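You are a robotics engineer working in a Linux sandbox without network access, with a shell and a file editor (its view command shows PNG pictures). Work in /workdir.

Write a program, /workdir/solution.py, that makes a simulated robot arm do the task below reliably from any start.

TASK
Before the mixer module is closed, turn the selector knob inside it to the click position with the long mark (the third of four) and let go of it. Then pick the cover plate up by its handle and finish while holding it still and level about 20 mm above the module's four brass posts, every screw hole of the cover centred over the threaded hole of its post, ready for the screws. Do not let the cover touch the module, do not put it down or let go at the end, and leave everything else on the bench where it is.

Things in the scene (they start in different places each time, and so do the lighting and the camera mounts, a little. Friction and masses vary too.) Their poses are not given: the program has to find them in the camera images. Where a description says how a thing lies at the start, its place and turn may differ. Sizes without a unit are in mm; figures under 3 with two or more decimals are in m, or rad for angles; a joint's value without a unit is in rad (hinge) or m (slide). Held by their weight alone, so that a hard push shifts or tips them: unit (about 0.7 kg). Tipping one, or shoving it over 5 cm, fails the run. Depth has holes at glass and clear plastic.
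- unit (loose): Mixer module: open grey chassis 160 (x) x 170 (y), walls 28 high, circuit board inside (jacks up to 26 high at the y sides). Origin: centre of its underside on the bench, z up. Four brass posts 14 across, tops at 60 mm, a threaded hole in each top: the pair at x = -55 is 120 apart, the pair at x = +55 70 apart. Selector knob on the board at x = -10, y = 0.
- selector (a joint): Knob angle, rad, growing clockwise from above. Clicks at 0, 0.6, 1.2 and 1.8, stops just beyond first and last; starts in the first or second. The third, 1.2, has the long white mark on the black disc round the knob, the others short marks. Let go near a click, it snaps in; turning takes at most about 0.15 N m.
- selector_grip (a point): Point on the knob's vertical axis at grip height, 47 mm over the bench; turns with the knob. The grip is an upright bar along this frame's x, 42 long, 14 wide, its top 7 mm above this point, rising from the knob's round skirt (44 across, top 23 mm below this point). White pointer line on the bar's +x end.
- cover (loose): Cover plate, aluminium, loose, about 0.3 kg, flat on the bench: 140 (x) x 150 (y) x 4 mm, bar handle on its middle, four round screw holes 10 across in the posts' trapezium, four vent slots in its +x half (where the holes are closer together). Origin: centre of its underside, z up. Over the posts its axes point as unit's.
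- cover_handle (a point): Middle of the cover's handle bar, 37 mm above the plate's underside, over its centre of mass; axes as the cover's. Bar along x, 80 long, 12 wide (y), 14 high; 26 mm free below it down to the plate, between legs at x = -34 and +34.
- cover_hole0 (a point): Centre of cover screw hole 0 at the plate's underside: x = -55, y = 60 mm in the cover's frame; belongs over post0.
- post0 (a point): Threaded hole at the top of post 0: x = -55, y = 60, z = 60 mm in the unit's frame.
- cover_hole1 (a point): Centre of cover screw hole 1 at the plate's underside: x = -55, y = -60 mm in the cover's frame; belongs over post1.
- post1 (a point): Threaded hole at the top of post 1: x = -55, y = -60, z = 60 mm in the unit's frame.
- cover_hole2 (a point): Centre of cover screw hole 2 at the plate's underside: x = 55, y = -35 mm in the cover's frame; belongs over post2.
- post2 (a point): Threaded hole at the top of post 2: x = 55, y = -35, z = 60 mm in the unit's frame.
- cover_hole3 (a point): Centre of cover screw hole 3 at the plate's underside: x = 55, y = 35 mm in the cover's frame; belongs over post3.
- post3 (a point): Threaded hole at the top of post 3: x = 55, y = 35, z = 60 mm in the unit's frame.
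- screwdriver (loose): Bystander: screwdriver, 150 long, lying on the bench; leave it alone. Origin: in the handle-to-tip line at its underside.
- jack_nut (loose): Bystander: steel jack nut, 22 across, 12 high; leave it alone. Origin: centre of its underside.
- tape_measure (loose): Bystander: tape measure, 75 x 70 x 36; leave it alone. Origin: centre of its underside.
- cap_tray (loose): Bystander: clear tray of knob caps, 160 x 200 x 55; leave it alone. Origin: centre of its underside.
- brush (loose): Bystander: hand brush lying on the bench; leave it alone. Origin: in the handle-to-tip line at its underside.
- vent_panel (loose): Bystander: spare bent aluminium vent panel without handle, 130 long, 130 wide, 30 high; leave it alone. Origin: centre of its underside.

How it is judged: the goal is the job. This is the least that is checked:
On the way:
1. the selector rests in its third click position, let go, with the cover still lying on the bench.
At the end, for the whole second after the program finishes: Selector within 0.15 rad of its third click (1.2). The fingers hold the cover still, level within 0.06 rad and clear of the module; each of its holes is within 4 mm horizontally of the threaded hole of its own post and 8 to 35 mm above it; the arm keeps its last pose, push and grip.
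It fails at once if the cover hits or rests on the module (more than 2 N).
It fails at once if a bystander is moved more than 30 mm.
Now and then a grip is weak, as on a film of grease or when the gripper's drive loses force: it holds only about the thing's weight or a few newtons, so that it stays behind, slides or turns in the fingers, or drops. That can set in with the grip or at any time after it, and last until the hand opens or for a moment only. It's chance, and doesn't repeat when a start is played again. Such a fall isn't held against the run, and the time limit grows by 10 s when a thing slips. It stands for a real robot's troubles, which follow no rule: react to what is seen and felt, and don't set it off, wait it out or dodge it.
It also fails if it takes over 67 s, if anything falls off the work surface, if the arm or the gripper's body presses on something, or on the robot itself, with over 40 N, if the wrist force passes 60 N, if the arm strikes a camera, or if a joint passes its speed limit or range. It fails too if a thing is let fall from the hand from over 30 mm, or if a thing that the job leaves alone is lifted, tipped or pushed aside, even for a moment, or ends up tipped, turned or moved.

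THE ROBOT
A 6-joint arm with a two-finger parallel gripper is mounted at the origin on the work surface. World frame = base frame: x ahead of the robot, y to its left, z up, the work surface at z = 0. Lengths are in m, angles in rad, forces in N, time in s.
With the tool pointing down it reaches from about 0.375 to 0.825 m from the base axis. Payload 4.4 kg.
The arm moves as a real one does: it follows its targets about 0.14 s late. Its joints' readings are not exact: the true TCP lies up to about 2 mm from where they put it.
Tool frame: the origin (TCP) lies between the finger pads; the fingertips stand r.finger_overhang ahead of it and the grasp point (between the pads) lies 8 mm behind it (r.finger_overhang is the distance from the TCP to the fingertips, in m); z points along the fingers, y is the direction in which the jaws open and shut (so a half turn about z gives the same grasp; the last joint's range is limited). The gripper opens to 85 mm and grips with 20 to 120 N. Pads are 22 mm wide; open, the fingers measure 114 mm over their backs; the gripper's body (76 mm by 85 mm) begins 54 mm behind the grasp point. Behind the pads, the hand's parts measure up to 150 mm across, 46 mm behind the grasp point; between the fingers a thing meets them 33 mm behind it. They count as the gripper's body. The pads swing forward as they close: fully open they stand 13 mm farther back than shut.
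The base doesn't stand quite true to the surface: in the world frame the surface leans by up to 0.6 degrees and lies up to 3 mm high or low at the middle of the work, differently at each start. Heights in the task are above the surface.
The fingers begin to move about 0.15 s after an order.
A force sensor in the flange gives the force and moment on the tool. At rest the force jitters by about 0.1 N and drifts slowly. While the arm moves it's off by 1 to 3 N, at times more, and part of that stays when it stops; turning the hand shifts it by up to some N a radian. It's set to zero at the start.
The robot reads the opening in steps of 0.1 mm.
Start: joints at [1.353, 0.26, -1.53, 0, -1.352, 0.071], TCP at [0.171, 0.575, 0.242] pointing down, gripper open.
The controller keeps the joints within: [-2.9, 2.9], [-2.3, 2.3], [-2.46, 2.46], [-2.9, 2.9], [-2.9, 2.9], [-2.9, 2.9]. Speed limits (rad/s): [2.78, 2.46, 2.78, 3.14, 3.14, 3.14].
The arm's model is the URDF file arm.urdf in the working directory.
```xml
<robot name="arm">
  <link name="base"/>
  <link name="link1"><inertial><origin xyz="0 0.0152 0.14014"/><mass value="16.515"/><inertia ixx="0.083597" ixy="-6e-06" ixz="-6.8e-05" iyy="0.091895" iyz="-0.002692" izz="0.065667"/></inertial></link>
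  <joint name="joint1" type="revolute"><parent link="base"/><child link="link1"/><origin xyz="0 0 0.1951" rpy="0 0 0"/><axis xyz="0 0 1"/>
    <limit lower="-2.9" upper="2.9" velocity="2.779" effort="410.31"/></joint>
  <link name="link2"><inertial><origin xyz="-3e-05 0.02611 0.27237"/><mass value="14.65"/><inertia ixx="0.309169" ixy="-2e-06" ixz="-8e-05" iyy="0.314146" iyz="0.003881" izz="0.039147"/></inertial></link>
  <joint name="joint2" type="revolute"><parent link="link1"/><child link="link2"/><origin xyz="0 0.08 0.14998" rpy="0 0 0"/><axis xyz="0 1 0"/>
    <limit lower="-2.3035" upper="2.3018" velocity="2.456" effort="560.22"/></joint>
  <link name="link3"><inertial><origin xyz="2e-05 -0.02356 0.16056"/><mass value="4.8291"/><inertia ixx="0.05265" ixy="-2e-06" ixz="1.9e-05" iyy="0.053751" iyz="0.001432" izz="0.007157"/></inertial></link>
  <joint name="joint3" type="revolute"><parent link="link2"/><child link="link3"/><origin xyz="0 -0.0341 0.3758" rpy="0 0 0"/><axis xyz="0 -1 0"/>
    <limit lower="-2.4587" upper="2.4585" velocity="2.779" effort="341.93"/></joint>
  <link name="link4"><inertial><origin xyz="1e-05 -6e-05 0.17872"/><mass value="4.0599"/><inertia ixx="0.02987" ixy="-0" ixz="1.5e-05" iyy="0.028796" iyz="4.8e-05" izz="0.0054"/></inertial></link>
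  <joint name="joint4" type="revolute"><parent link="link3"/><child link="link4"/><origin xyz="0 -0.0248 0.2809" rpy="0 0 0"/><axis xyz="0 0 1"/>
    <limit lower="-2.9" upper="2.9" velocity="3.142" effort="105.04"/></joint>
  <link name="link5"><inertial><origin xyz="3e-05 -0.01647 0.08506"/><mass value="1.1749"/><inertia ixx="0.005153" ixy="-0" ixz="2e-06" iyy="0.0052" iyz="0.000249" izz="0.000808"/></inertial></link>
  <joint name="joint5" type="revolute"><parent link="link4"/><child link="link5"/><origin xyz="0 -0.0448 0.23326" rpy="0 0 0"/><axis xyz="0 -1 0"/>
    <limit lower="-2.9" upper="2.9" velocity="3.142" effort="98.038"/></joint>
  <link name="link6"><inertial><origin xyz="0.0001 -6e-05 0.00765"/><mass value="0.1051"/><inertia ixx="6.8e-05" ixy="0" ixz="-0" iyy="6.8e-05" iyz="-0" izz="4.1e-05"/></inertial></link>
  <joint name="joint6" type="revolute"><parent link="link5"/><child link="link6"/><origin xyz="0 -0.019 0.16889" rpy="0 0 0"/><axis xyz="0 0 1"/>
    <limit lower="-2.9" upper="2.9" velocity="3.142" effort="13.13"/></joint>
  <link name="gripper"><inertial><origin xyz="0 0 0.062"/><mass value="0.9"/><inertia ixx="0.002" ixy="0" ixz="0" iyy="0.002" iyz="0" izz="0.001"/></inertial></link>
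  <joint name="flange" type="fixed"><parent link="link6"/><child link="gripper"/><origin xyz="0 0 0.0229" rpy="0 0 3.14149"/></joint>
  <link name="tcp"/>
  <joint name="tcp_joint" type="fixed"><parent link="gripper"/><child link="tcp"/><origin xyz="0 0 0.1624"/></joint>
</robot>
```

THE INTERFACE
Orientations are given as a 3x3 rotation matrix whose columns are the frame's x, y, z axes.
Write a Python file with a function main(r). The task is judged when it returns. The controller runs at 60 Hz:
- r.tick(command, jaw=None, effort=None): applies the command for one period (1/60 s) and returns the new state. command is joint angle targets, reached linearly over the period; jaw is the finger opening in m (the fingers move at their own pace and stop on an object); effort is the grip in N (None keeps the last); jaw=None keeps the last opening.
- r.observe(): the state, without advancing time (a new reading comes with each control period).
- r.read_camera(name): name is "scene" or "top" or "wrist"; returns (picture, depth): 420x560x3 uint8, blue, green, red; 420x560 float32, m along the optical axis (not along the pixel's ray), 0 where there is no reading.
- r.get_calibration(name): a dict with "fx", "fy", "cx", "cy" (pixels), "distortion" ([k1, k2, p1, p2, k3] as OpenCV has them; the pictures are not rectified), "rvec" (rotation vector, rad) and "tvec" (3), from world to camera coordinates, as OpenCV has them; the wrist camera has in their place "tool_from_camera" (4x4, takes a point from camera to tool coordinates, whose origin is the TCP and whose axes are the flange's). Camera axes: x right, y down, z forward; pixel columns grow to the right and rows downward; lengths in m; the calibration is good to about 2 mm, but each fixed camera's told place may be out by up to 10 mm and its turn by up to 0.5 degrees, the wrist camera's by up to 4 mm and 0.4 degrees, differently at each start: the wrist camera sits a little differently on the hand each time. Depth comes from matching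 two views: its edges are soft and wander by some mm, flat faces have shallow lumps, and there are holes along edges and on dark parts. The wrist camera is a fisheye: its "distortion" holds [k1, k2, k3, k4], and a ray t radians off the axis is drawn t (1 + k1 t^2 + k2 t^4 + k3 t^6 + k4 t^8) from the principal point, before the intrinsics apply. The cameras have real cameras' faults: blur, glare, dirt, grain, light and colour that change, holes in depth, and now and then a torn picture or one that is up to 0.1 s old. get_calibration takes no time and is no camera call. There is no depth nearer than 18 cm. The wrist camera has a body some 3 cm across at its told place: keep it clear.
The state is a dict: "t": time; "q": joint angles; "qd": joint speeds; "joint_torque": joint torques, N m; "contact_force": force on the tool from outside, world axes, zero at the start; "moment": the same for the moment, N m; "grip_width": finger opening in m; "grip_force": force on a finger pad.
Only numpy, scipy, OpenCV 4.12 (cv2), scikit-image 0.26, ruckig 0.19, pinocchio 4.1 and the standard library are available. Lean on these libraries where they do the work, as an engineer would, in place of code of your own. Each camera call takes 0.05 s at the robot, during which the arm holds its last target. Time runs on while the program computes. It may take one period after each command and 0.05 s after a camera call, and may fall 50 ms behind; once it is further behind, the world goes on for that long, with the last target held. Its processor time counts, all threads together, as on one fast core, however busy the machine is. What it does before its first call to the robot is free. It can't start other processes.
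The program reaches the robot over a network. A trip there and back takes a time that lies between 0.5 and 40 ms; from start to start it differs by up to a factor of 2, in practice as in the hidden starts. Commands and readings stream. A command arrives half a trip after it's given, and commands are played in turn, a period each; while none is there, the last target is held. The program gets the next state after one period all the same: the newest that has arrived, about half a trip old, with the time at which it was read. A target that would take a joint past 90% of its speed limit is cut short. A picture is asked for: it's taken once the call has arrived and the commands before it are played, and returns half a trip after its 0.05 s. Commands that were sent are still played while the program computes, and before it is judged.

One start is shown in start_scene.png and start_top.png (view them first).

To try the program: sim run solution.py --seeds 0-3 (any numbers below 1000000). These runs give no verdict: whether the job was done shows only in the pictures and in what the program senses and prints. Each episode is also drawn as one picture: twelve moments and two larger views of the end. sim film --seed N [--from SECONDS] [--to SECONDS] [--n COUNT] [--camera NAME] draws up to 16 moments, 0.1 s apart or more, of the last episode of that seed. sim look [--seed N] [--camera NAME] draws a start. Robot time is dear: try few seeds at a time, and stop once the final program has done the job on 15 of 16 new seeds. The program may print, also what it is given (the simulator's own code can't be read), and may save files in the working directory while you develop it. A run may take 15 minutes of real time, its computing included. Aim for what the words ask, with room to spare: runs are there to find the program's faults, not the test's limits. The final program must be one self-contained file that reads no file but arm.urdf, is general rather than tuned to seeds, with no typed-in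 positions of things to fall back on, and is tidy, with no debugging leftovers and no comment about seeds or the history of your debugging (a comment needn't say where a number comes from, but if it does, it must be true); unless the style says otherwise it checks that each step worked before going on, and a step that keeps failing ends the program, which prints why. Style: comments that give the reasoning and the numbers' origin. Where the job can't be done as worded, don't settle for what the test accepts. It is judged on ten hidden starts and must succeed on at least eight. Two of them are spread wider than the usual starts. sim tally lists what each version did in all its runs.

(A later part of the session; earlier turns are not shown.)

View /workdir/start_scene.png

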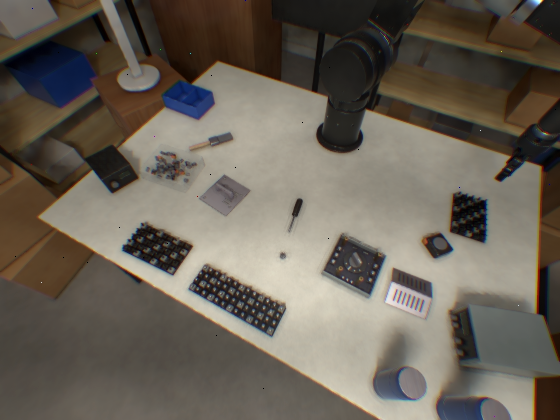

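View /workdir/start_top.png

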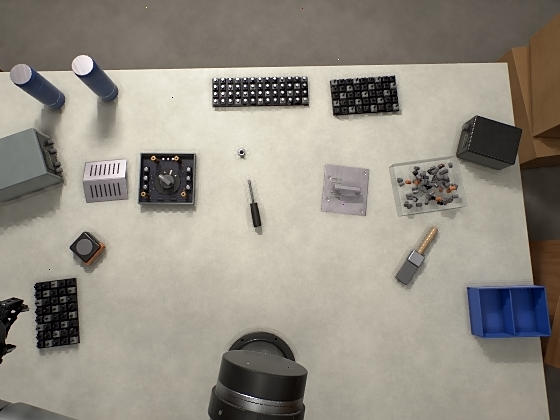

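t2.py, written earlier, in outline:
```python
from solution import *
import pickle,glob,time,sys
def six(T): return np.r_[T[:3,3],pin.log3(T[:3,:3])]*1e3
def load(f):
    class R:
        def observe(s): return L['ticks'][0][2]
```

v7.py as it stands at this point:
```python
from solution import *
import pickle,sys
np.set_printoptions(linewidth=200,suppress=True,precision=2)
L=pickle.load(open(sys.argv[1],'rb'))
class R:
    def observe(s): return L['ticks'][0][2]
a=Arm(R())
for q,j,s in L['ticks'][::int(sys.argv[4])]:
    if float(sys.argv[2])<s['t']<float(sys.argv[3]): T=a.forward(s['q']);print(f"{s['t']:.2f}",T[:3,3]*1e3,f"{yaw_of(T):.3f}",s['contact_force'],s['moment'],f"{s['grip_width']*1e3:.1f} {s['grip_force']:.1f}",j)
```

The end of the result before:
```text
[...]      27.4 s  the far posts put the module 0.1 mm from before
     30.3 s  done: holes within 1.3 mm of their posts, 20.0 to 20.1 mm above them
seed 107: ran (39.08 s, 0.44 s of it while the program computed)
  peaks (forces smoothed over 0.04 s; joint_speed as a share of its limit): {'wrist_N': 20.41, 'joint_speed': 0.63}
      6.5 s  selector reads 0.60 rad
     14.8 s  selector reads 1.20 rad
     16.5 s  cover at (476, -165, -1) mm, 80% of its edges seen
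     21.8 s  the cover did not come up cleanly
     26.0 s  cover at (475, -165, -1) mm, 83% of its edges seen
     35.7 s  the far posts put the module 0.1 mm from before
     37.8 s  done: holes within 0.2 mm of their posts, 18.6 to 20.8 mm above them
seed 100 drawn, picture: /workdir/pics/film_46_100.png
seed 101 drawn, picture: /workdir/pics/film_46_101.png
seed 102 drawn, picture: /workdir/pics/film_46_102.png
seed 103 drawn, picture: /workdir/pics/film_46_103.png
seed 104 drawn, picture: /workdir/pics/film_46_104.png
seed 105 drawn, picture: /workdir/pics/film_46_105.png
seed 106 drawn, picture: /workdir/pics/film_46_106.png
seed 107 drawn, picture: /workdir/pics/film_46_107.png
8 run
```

```bash
cd /workdir; sim run solution.py --seeds 108-115 | tee -a runs.log | grep -v "posts fit\|printed"
```

```text
seed 108: ran (28.32 s, 0.11 s of it while the program computed)
  peaks (forces smoothed over 0.04 s; joint_speed as a share of its limit): {'wrist_N': 22.85, 'joint_speed': 0.63}
      6.4 s  selector reads 0.60 rad
     14.6 s  selector reads 1.19 rad
     16.5 s  cover at (529, -211, -3) mm, 90% of its edges seen
     25.0 s  the far posts put the module 0.1 mm from before
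     27.0 s  done: holes within 0.2 mm of their posts, 20.0 to 20.3 mm above them
seed 109: ran (29.16 s, 0.55 s of it while the program computed)
  peaks (forces smoothed over 0.04 s; joint_speed as a share of its limit): {'wrist_N': 17.71, 'joint_speed': 0.63}
      6.8 s  selector reads 0.60 rad
     14.6 s  selector reads 1.19 rad
     16.6 s  cover at (455, -216, 3) mm, 85% of its edges seen
     25.8 s  the far posts put the module 0.2 mm from before
     27.9 s  done: holes within 0.4 mm of their posts, 20.5 to 21.1 mm above them
seed 110: ran (28.84 s, 0.4 s of it while the program computed)
  peaks (forces smoothed over 0.04 s; joint_speed as a share of its limit): {'wrist_N': 16.93, 'joint_speed': 0.63}
      6.7 s  selector reads 0.60 rad
     14.5 s  selector reads 1.20 rad
     16.9 s  cover at (593, 223, 3) mm, 83% of its edges seen
     25.5 s  the far posts put the module 0.1 mm from before
     27.5 s  done: holes within 0.4 mm of their posts, 20.2 to 20.6 mm above them
seed 111: ran (44.18 s, 0.29 s of it while the program computed)
  peaks (forces smoothed over 0.04 s; joint_speed as a share of its limit): {'wrist_N': 19.25, 'joint_speed': 0.63}
      6.7 s  selector reads -0.00 rad
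     14.9 s  selector reads 1.21 rad
     16.5 s  cover at (486, 87, 0) mm, 85% of its edges seen
     22.1 s  the wrist cannot turn far enough; turning the cover on the bench first
     32.5 s  cover at (484, 87, -0) mm, 89% of its edges seen
     40.8 s  the far posts put the module 0.2 mm from before
     42.9 s  done: holes within 0.2 mm of their posts, 20.3 to 20.6 mm above them
seed 112: ran (28.45 s, 0.42 s of it while the program computed)
  peaks (forces smoothed over 0.04 s; joint_speed as a share of its limit): {'wrist_N': 20.91, 'joint_speed': 0.63}
      6.6 s  selector reads 0.60 rad
     15.0 s  selector reads 1.19 rad
     16.9 s  cover at (458, -185, -1) mm, 84% of its edges seen
     25.1 s  the far posts put the module 0.2 mm from before
     27.1 s  done: holes within 0.2 mm of their posts, 20.2 to 20.4 mm above them
seed 113: ran (29.11 s, 0.22 s of it while the program computed)
  peaks (forces smoothed over 0.04 s; joint_speed as a share of its limit): {'wrist_N': 17.36, 'joint_speed': 0.63}
      6.6 s  selector reads 0.59 rad
     14.4 s  selector reads 1.20 rad
     16.8 s  cover at (499, 276, 1) mm, 93% of its edges seen
     25.8 s  the far posts put the module 0.1 mm from before
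     27.8 s  done: holes within 0.2 mm of their posts, 20.3 to 20.6 mm above them
seed 114: ran (42.01 s, 0.33 s of it while the program computed)
  peaks (forces smoothed over 0.04 s; joint_speed as a share of its limit): {'wrist_N': 15.46, 'joint_speed': 0.63}
      6.8 s  selector reads 0.60 rad
     14.5 s  selector reads 1.19 rad
     16.9 s  cover at (616, 156, -4) mm, 83% of its edges seen
     22.1 s  the cover did not come up cleanly
     28.4 s  cover at (615, 156, -4) mm, 82% of its edges seen
     38.0 s  the far posts put the module 0.3 mm from before
     40.7 s  done: holes within 0.9 mm of their posts, 19.2 to 19.3 mm above them
seed 115: ran (29.57 s, 0.42 s of it while the program computed)
  peaks (forces smoothed over 0.04 s; joint_speed as a share of its limit): {'wrist_N': 12.44, 'joint_speed': 0.63}
      6.3 s  selector reads 0.60 rad
     14.9 s  selector reads 1.20 rad
     17.4 s  cover at (584, -267, -4) mm, 85% of its edges seen
     26.2 s  the far posts put the module 0.1 mm from before
     28.3 s  done: holes within 0.2 mm of their posts, 20.3 to 20.4 mm above them
seed 108 drawn, picture: /workdir/pics/film_54_108.png
seed 109 drawn, picture: /workdir/pics/film_54_109.png
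seed 110 drawn, picture: /workdir/pics/film_54_110.png
seed 111 drawn, picture: /workdir/pics/film_54_111.png
seed 112 drawn, picture: /workdir/pics/film_54_112.png
seed 113 drawn, picture: /workdir/pics/film_54_113.png
seed 114 drawn, picture: /workdir/pics/film_54_114.png
seed 115 drawn, picture: /workdir/pics/film_54_115.png
8 run
```

```bash
cd /workdir; python3 -c "
import cv2,glob,numpy as np
f=sorted(glob.glob('pics/film_46_*')+glob.glob('pics/film_54_*'))
im=[cv2.imread(x)[760:1080,90:540] for x in f]
cv2.imwrite('m.png',np.vstack([np.hstack(im[i:i+4]) for i in range(0,16,4)]))"; sim tally
```

View /workdir/m.png

View /workdir/pics/film_54_111.png

```text
version 1, probe.py: 4 runs, on seeds 1-4; peak wrist force 0 N, highest fall 0 mm, largest shift of a thing to be left alone 0 mm
version 2, probe.py: 4 runs, on seeds 3-6; peak wrist force 5 N, highest fall 0 mm, largest shift of a thing to be left alone 0 mm
version 3, probe.py: 1 runs, on seeds 7; peak wrist force 2 N, highest fall 0 mm, largest shift of a thing to be left alone 0 mm
version 4, dev.py: 3 runs, on seeds 0-2; peak wrist force 25 N, highest fall 0 mm, largest shift of a thing to be left alone 0 mm
version 5, dev.py: 8 runs, on seeds 0,10-16; peak wrist force 65 N, highest fall 0 mm, largest shift of a thing to be left alone 0 mm
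version 6, dev.py: 9 runs, on seeds 13,17-24; peak wrist force 29 N, highest fall 1 mm, largest shift of a thing to be left alone 0 mm
version 7, dev.py: 8 runs, on seeds 25-32; peak wrist force 22 N, highest fall 0 mm, largest shift of a thing to be left alone 3 mm
version 8, dev2.py: 1 runs, on seeds 33; peak wrist force 17 N, highest fall 0 mm, largest shift of a thing to be left alone 0 mm
version 9, solution.py as it stands: 16 runs, on seeds 100-115; peak wrist force 30 N, highest fall 1 mm, largest shift of a thing to be left alone 0 mm
```

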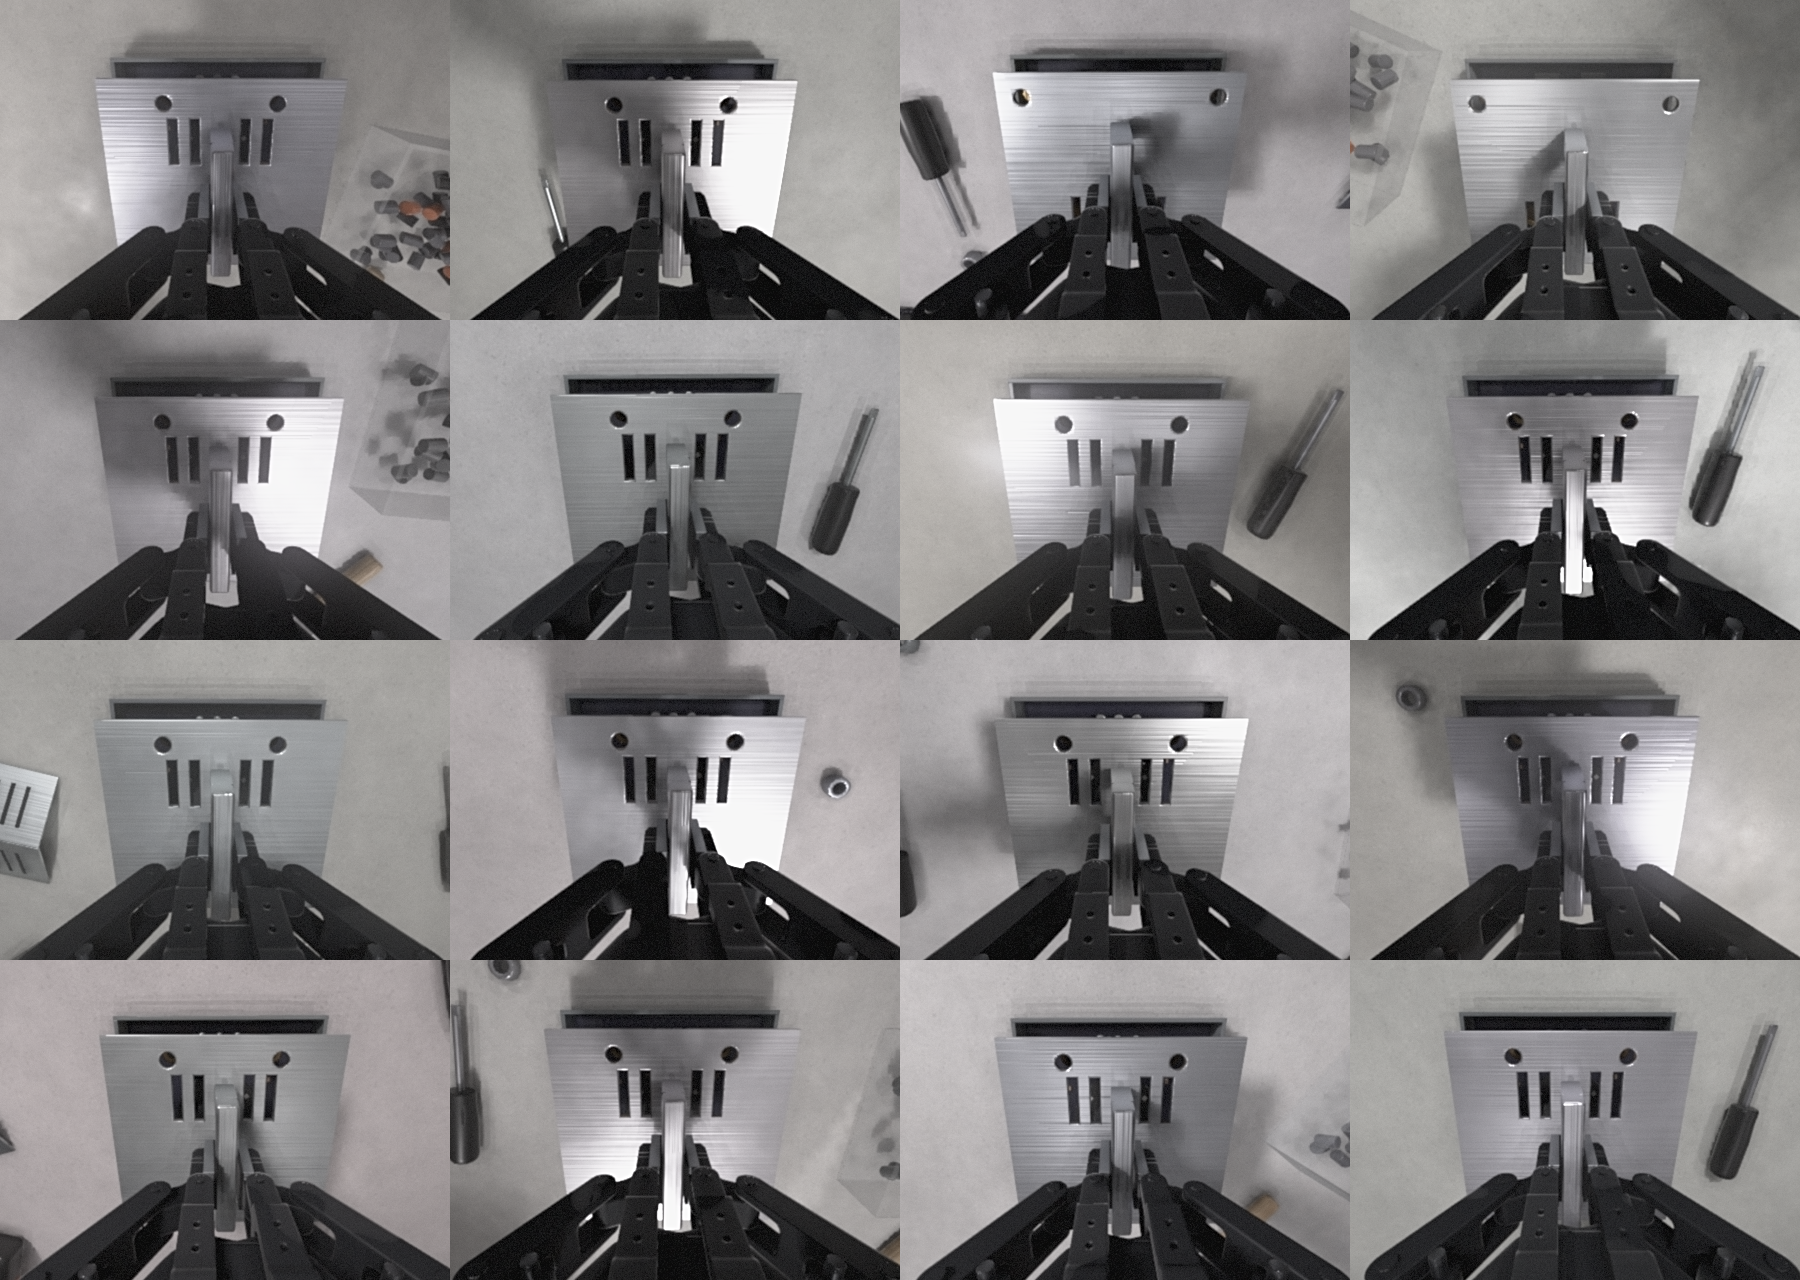

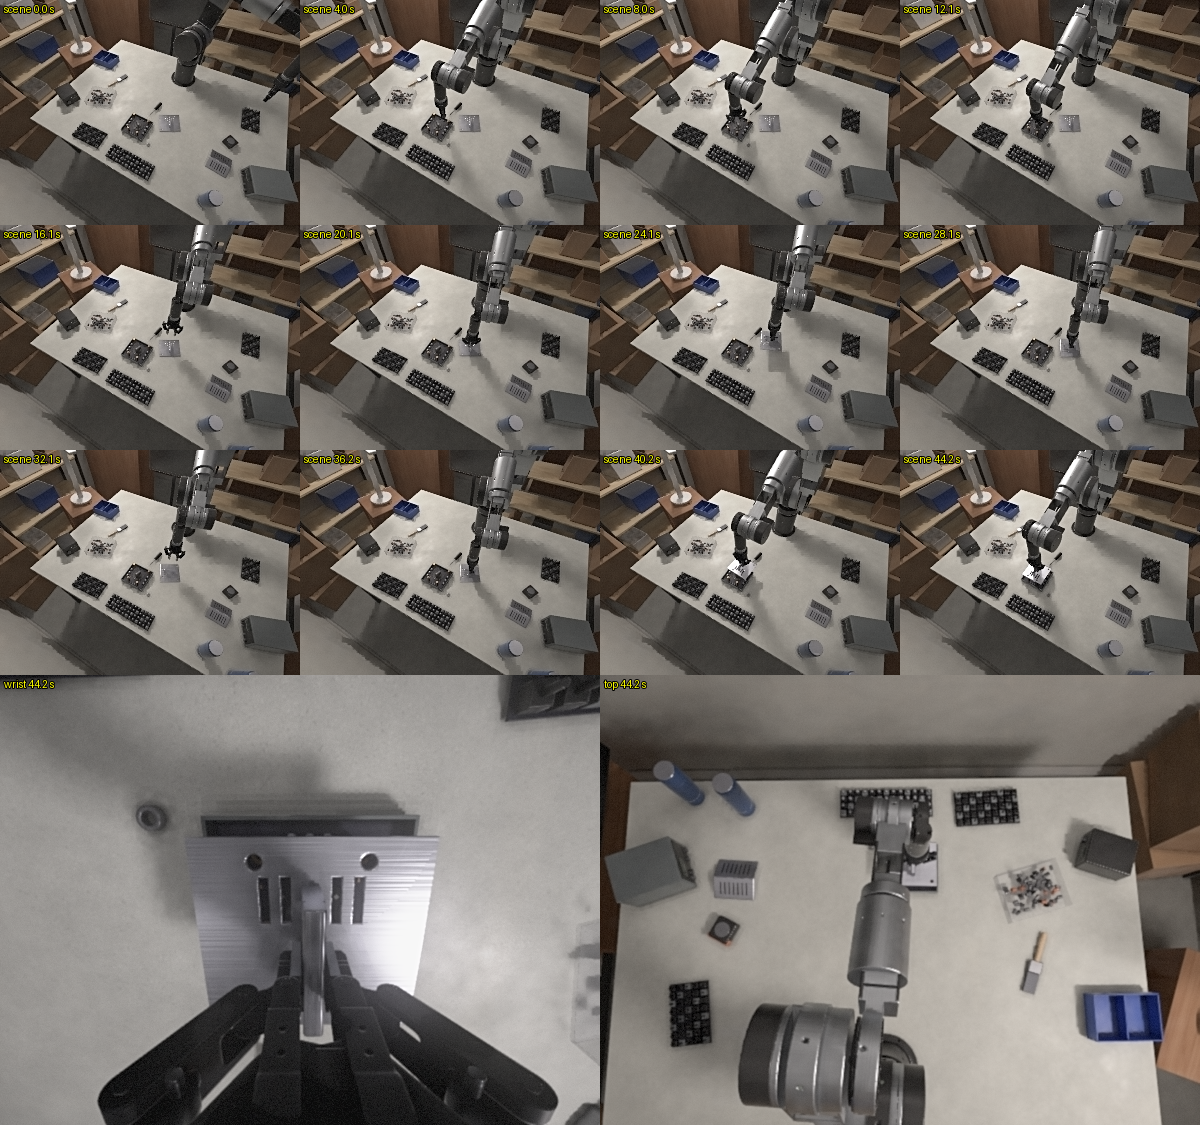

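```bash
cd /workdir; cat > t5.py <<'E'
from t2 import *
for f in sorted(glob.glob('d/r_*'))[-9:-1]:
    L,arm,cam,V,W,m=load(f)
    for v,s in V:
        if 12<s['t']<15.6:
            r=cam.spot_module(v,m);S=[cam.sight_posts(v,r)]
            m2=fit_pose(lambda p:cam.post_errors(S,p),m,[.02,.02,.0005,.002,.002,.2]);print(f,six(m)[:2],six(inv(m)@m2));break
E
python3 t5.py; for s in 25 26 27 28 29 30 31 32; do sim film --seed $s --n 2 --camera top; done
```

```text
d/r_1799216072.187.pkl [ 585.21 -159.52] [-0.11  0.83 -0.02  0.01 -0.07 -1.03]
d/r_1799216074.781.pkl [560.48 201.85] [ 0.   -0.99 -0.03  0.04 -0.06  1.63]
d/r_1799216091.057.pkl [551.16 279.26] [-0.77  0.19  0.01  0.02  0.04  0.23]
d/r_1799216091.954.pkl [474.31 156.46] [-0.18  0.92  0.02  0.1   0.08 -3.49]
d/r_1799216121.864.pkl [487.24 160.17] [-0.28  0.79 -0.01  0.03  0.03  0.68]
d/r_1799216123.214.pkl [539.58 136.16] [-0.25  0.93 -0.02  0.01 -0.03 -3.89]
d/r_1799216141.206.pkl [ 434.08 -262.54] [-0.28  1.12  0.02 -0.09 -0.06 -3.74]
d/r_1799216142.444.pkl [518.71 175.02] [-0.66  0.81 -0.05  0.04 -0.02 -1.07]
picture: /workdir/pics/part_1_25.png
picture: /workdir/pics/part_2_26.png
picture: /workdir/pics/part_3_27.png
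picture: /workdir/pics/part_4_28.png
picture: /workdir/pics/part_5_29.png
picture: /workdir/pics/part_6_30.png
picture: /workdir/pics/part_7_31.png
picture: /workdir/pics/part_8_32.png
```

```bash
cd /workdir; python3 -c "
import cv2,glob,numpy as np
f=sorted(glob.glob('pics/part_[1-8]_*'))
im=[cv2.imread(x) for x in f];print(im[0].shape)
o=[]
for a in im:
    w=a.shape[1]//(2 if a.shape[1]<3*a.shape[0] else 4);A=a[:,:w].mean(2);B=a[:,w:2*w].mean(2)
    o.append(cv2.resize(np.dstack([A,A,B]).astype('u1'),(640,480)))
o.append(o[0]*0)
cv2.imwrite('m.png',np.vstack([np.hstack(o[i:i+3]) for i in range(0,9,3)]))"
```

View /workdir/m.png

```text
(450, 1200, 3)
```

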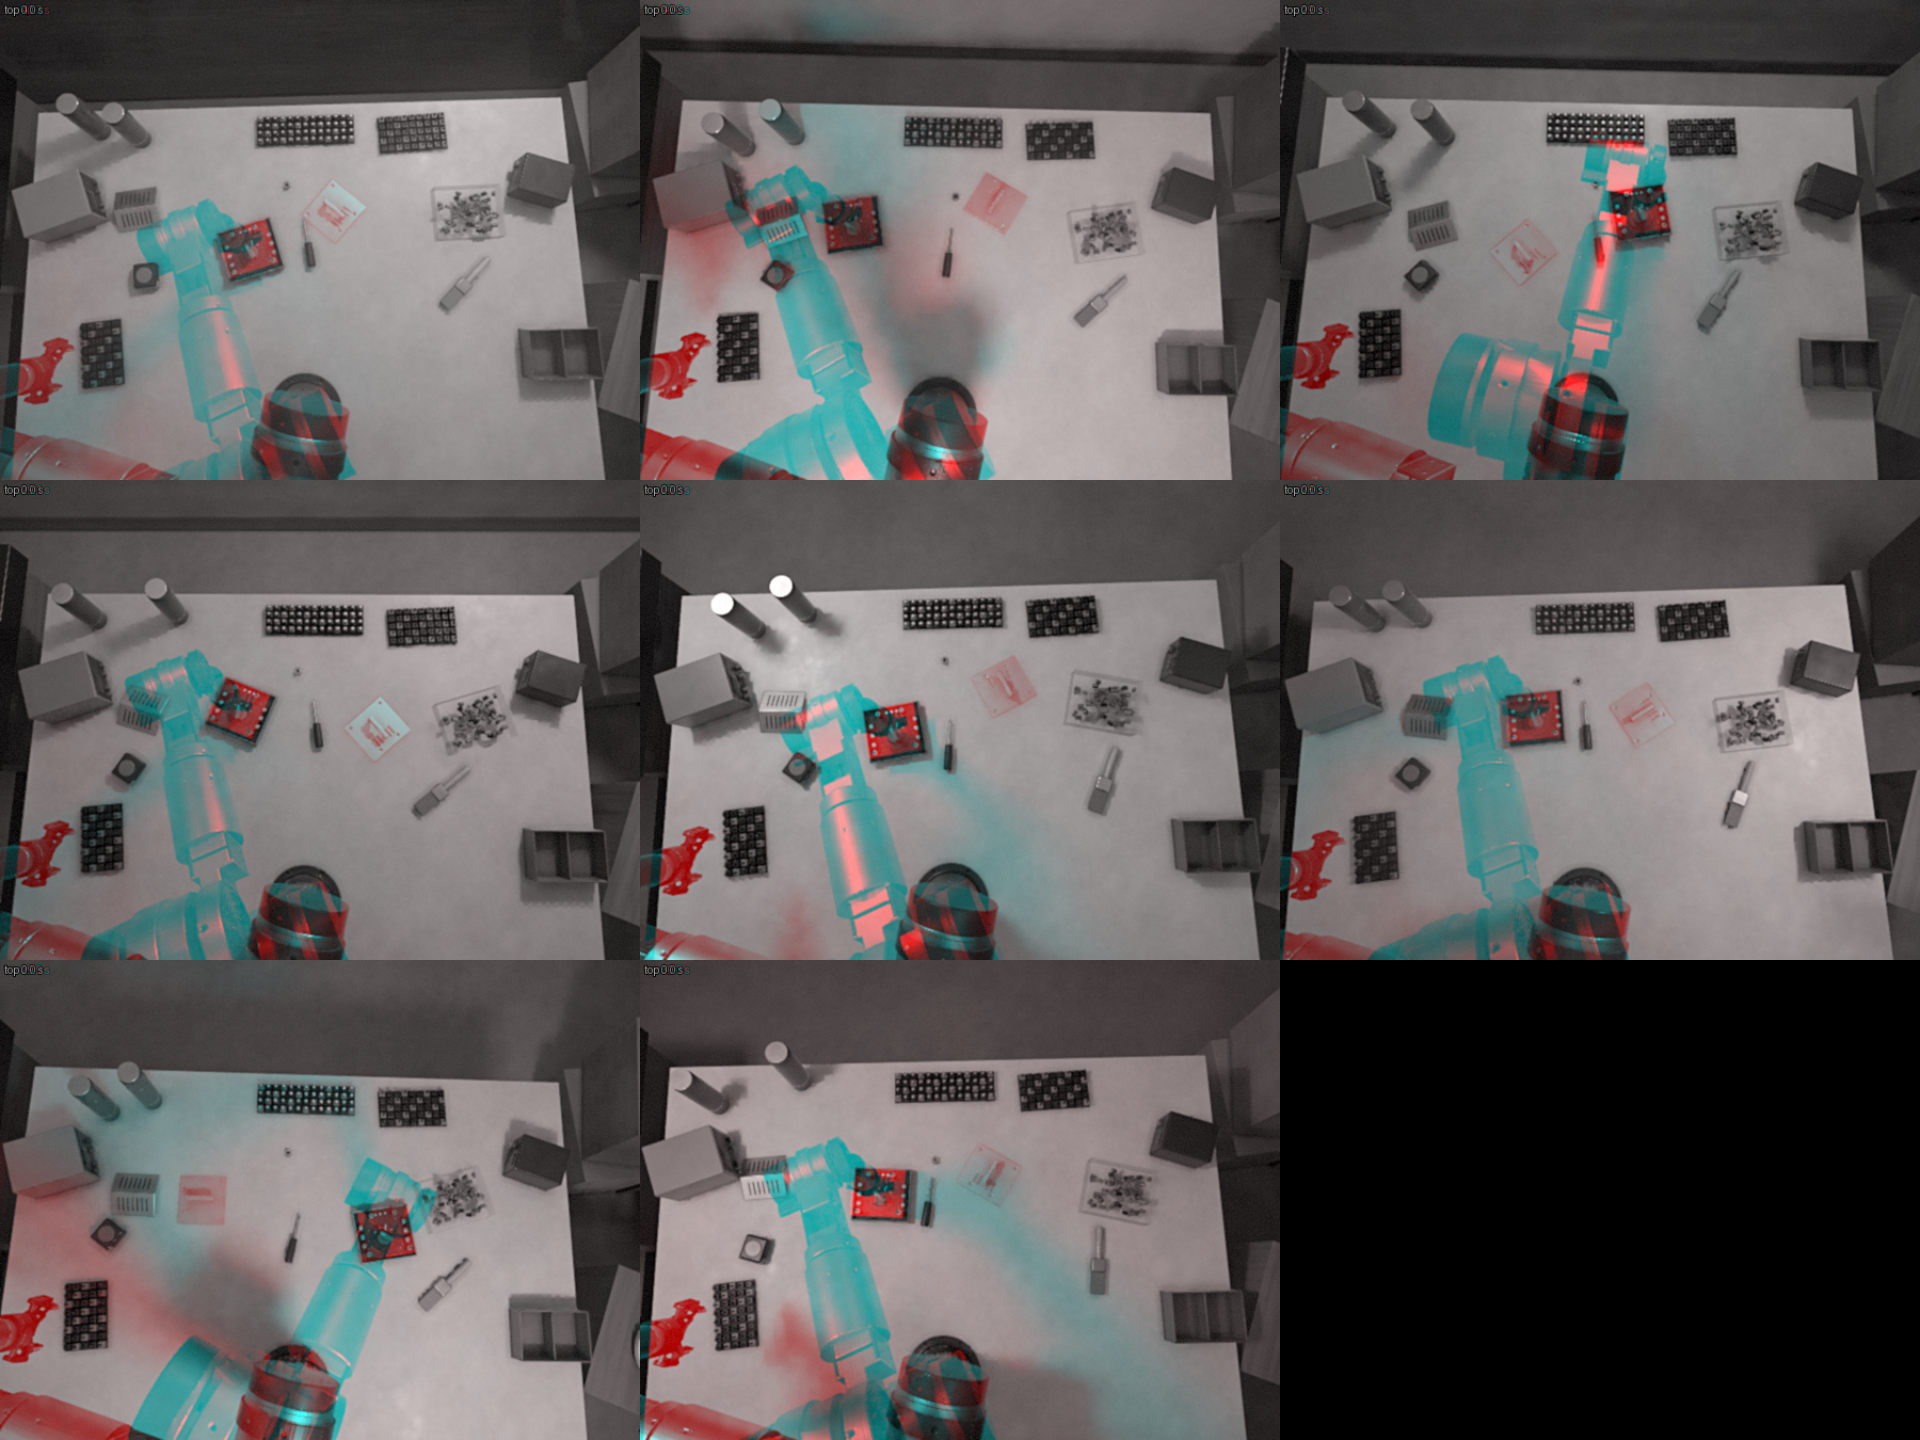

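```bash
cd /workdir; cat > t6.py <<'E'
from t2 import *
L,arm,cam,V,W,m=load('d/r_1799216091.954.pkl');o=[]
for v,s in V[:1]+V[2:3]+V[6:7]+V[8:14]:
    a=cam.rectify(v,frame(.52,-.02,.005),200)*1.5;a=np.ascontiguousarray(a.clip(0,255).astype('u1'));cv2.putText(a,f"{s['t']:.1f}",(5,20),0,.6,(0,255,0),1)
    cv2.line(a,(200,0),(200,400),(0,0,255),1);o.append(a)
cv2.imwrite('m.png',np.vstack([np.hstack(o[i:i+3]) for i in range(0,9,3)]))
E
python3 t6.py; python3 v7.py d/r_1799216091.954.pkl 19.8 26 6 | cut -c1-70
```

View /workdir/m.png

```text
19.84 [ 593.27 -100.76   28.14] -2.303 [0.48 0.37 0.44] [-0.01  0.01 -
19.94 [ 593.25 -100.75   28.13] -2.303 [0.53 0.49 0.64] [-0.02  0.02 -
20.04 [ 593.37 -100.77   28.24] -2.303 [ 3.19  0.89 15.3 ] [ 0.06 -0.4
20.14 [ 593.39 -100.79   28.25] -2.303 [ 3.24  0.66 15.27] [ 0.03 -0.4
20.24 [ 593.22 -100.75   28.1 ] -2.303 [ 0.44  0.6  -1.37] [-0.03 -0.0
20.34 [ 593.23 -100.76   28.11] -2.303 [ 0.67  0.42 -1.68] [-0.04 -0.0
20.44 [ 593.23 -100.75   28.12] -2.303 [ 0.48  0.52 -1.8 ] [-0.04 -0.0
20.54 [ 592.86 -100.71   28.5 ] -2.303 [ 1.43  0.23 -2.16] [-0.06 -0.1
20.64 [ 591.34 -100.55   31.22] -2.303 [ 0.85  0.29 -1.98] [-0.08 -0.0
20.74 [ 591.67 -100.57   35.59] -2.303 [ 0.39  0.28 -2.94] [-0.02  0.0
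20.84 [ 592.45 -100.64   39.09] -2.303 [ 0.99  0.08 -3.01] [-0.03  0. 
20.94 [ 592.58 -100.65   40.17] -2.303 [ 0.71  0.29 -3.15] [-0.02 -0.0
21.04 [ 592.36 -100.63   40.15] -2.303 [ 0.75  0.37 -3.02] [-0.02  0.0
21.20 [ 592.24 -100.62   40.16] -2.303 [ 0.52  0.18 -3.26] [-0.03  0.0
21.30 [ 592.2  -100.62   40.16] -2.303 [ 0.71  0.3  -3.18] [-0.02  0.0
21.45 [ 592.15 -100.61   40.15] -2.303 [ 0.69  0.43 -3.12] [-0.02  0.0
21.55 [ 592.35 -100.63   40.3 ] -2.303 [ 0.38  0.42 -3.28] [-0.    0.0
21.65 [593.17 -99.43  40.65] -2.303 [ 0.51  0.46 -3.23] [-0.03 -0.02 -
21.75 [593.16 -97.94  40.37] -2.299 [ 0.7   0.36 -2.93] [0.02 0.01 0. 
21.85 [592.76 -98.92  40.14] -2.300 [ 0.45  0.23 -2.56] [-0.04  0.01 -
21.95 [ 592.48 -100.22   40.07] -2.302 [ 0.61  0.18 -3.12] [-0.06  0.0
22.05 [ 592.36 -100.76   40.06] -2.302 [ 0.6   0.56 -3.06] [-0.04  0.0
22.15 [ 592.32 -100.94   40.05] -2.302 [ 0.7   0.53 -3.06] [-0.04  0.0
22.25 [ 592.52 -101.06   40.45] -2.303 [ 0.51  0.5  -3.15] [-0.04  0.0
22.35 [ 592.92 -101.2    41.28] -2.303 [ 0.43  0.38 -3.42] [-0.04  0.0
22.45 [ 593.23 -101.29   41.92] -2.303 [ 0.54  0.5  -3.21] [-0.04  0. 
22.55 [ 593.27 -101.34   42.02] -2.303 [ 0.52  0.31 -3.07] [-0.04  0.0
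22.65 [ 593.26 -101.35   42.01] -2.303 [ 0.43  0.25 -3.03] [-0.04  0.0
22.75 [ 593.27 -101.36   42.02] -2.303 [ 0.47  0.47 -3.08] [-0.04  0.0
22.85 [ 593.27 -101.36   42.02] -2.303 [ 0.64  0.48 -3.01] [-0.03  0.0
22.95 [ 593.27 -101.36   42.02] -2.302 [ 0.5   0.31 -3.08] [-0.04  0.0
23.05 [ 593.85 -101.44   41.99] -2.302 [ 0.48  0.82 -3.16] [-0.04 -0.0
23.15 [ 594.36 -101.51   41.17] -2.302 [ 0.61  0.38 -3.12] [-0.03  0.0
23.25 [ 594.16 -101.5    39.5 ] -2.303 [ 0.58  0.26 -3.02] [-0.04  0.0
23.35 [ 593.37 -101.41   37.5 ] -2.303 [ 0.82  0.32 -2.89] [-0.04  0.0
23.45 [ 592.19 -101.29   35.74] -2.303 [ 1.12  0.35 -2.38] [-0.03  0.0
23.55 [ 591.92 -101.26   35.13] -2.303 [ 0.66  0.35 -2.3 ] [-0.03  0.0
23.65 [ 592.08 -101.29   35.14] -2.303 [ 0.75  0.37 -2.35] [-0.03  0.0
23.75 [ 592.15 -101.3    35.14] -2.303 [ 0.7   0.52 -2.25] [-0.05  0.0
23.85 [ 592.17 -101.3    35.14] -2.303 [ 0.77  0.69 -2.42] [-0.04  0.0
23.95 [ 592.17 -101.3    35.13] -2.303 [ 0.65  0.43 -2.  ] [-0.04  0.0
24.05 [ 592.2  -101.31   35.16] -2.303 [0.6  0.52 0.91] [-0.01  0.03 -
24.15 [ 592.2  -101.3    35.15] -2.303 [0.8  0.51 0.97] [-0.01  0.03 -
24.25 [ 592.21 -101.3    35.16] -2.303 [0.73 0.39 0.62] [-0.01  0.02 -
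24.35 [ 592.21 -101.3    35.16] -2.303 [0.82 0.38 1.  ] [-0.01  0.02 -
24.45 [ 592.21 -101.31   35.16] -2.303 [0.86 0.44 0.84] [-0.01  0.02 -
24.55 [ 592.19 -101.3    35.15] -2.303 [0.87 0.41 0.81] [-0.02  0.02 -
24.65 [ 592.2  -101.3    35.17] -2.303 [0.66 0.39 0.65] [-0.02  0.03 -
24.75 [ 590.79 -101.11   36.84] -2.302 [ 0.72  0.56 -0.31] [-0.01  0.0
24.85 [ 589.45 -100.9    42.03] -2.302 [ 0.77  0.57 -0.36] [-0.03  0.0
24.95 [ 589.01 -101.18   49.61] -2.303 [0.75 0.2  0.27] [-0.02  0.   -
25.05 [ 589.97 -101.6    57.92] -2.303 [1.04 0.71 0.14] [-0.03  0.02 -
25.15 [ 592.27 -101.91   65.21] -2.303 [0.55 0.11 0.2 ] [-0.01 -0.    
25.25 [ 593.39 -102.02   69.25] -2.303 [1.17 0.55 0.14] [-0.03  0.01 -
25.35 [ 592.99 -101.95   70.14] -2.303 [0.82 0.36 0.16] [-0.02  0.01 -
25.45 [ 592.56 -101.9    70.16] -2.303 [0.89 0.3  0.03] [-0.01  0.02 -
25.55 [ 592.41 -101.87   70.15] -2.303 [ 0.82  0.38 -0.07] [-0.02  0.0
25.65 [ 592.36 -101.87   70.16] -2.303 [0.84 0.01 0.13] [-0.02  0.01  
25.75 [ 592.16 -101.84   70.16] -2.286 [ 0.76  0.52 -0.27] [-0.01  0.0
25.85 [ 592.05 -101.82   71.19] -2.237 [ 0.64  0.14 -0.24] [-0.03  0.0
25.95 [ 592.69 -101.89   74.9 ] -2.147 [ 0.77  0.9  -0.4 ] [-0.04  0.0
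```

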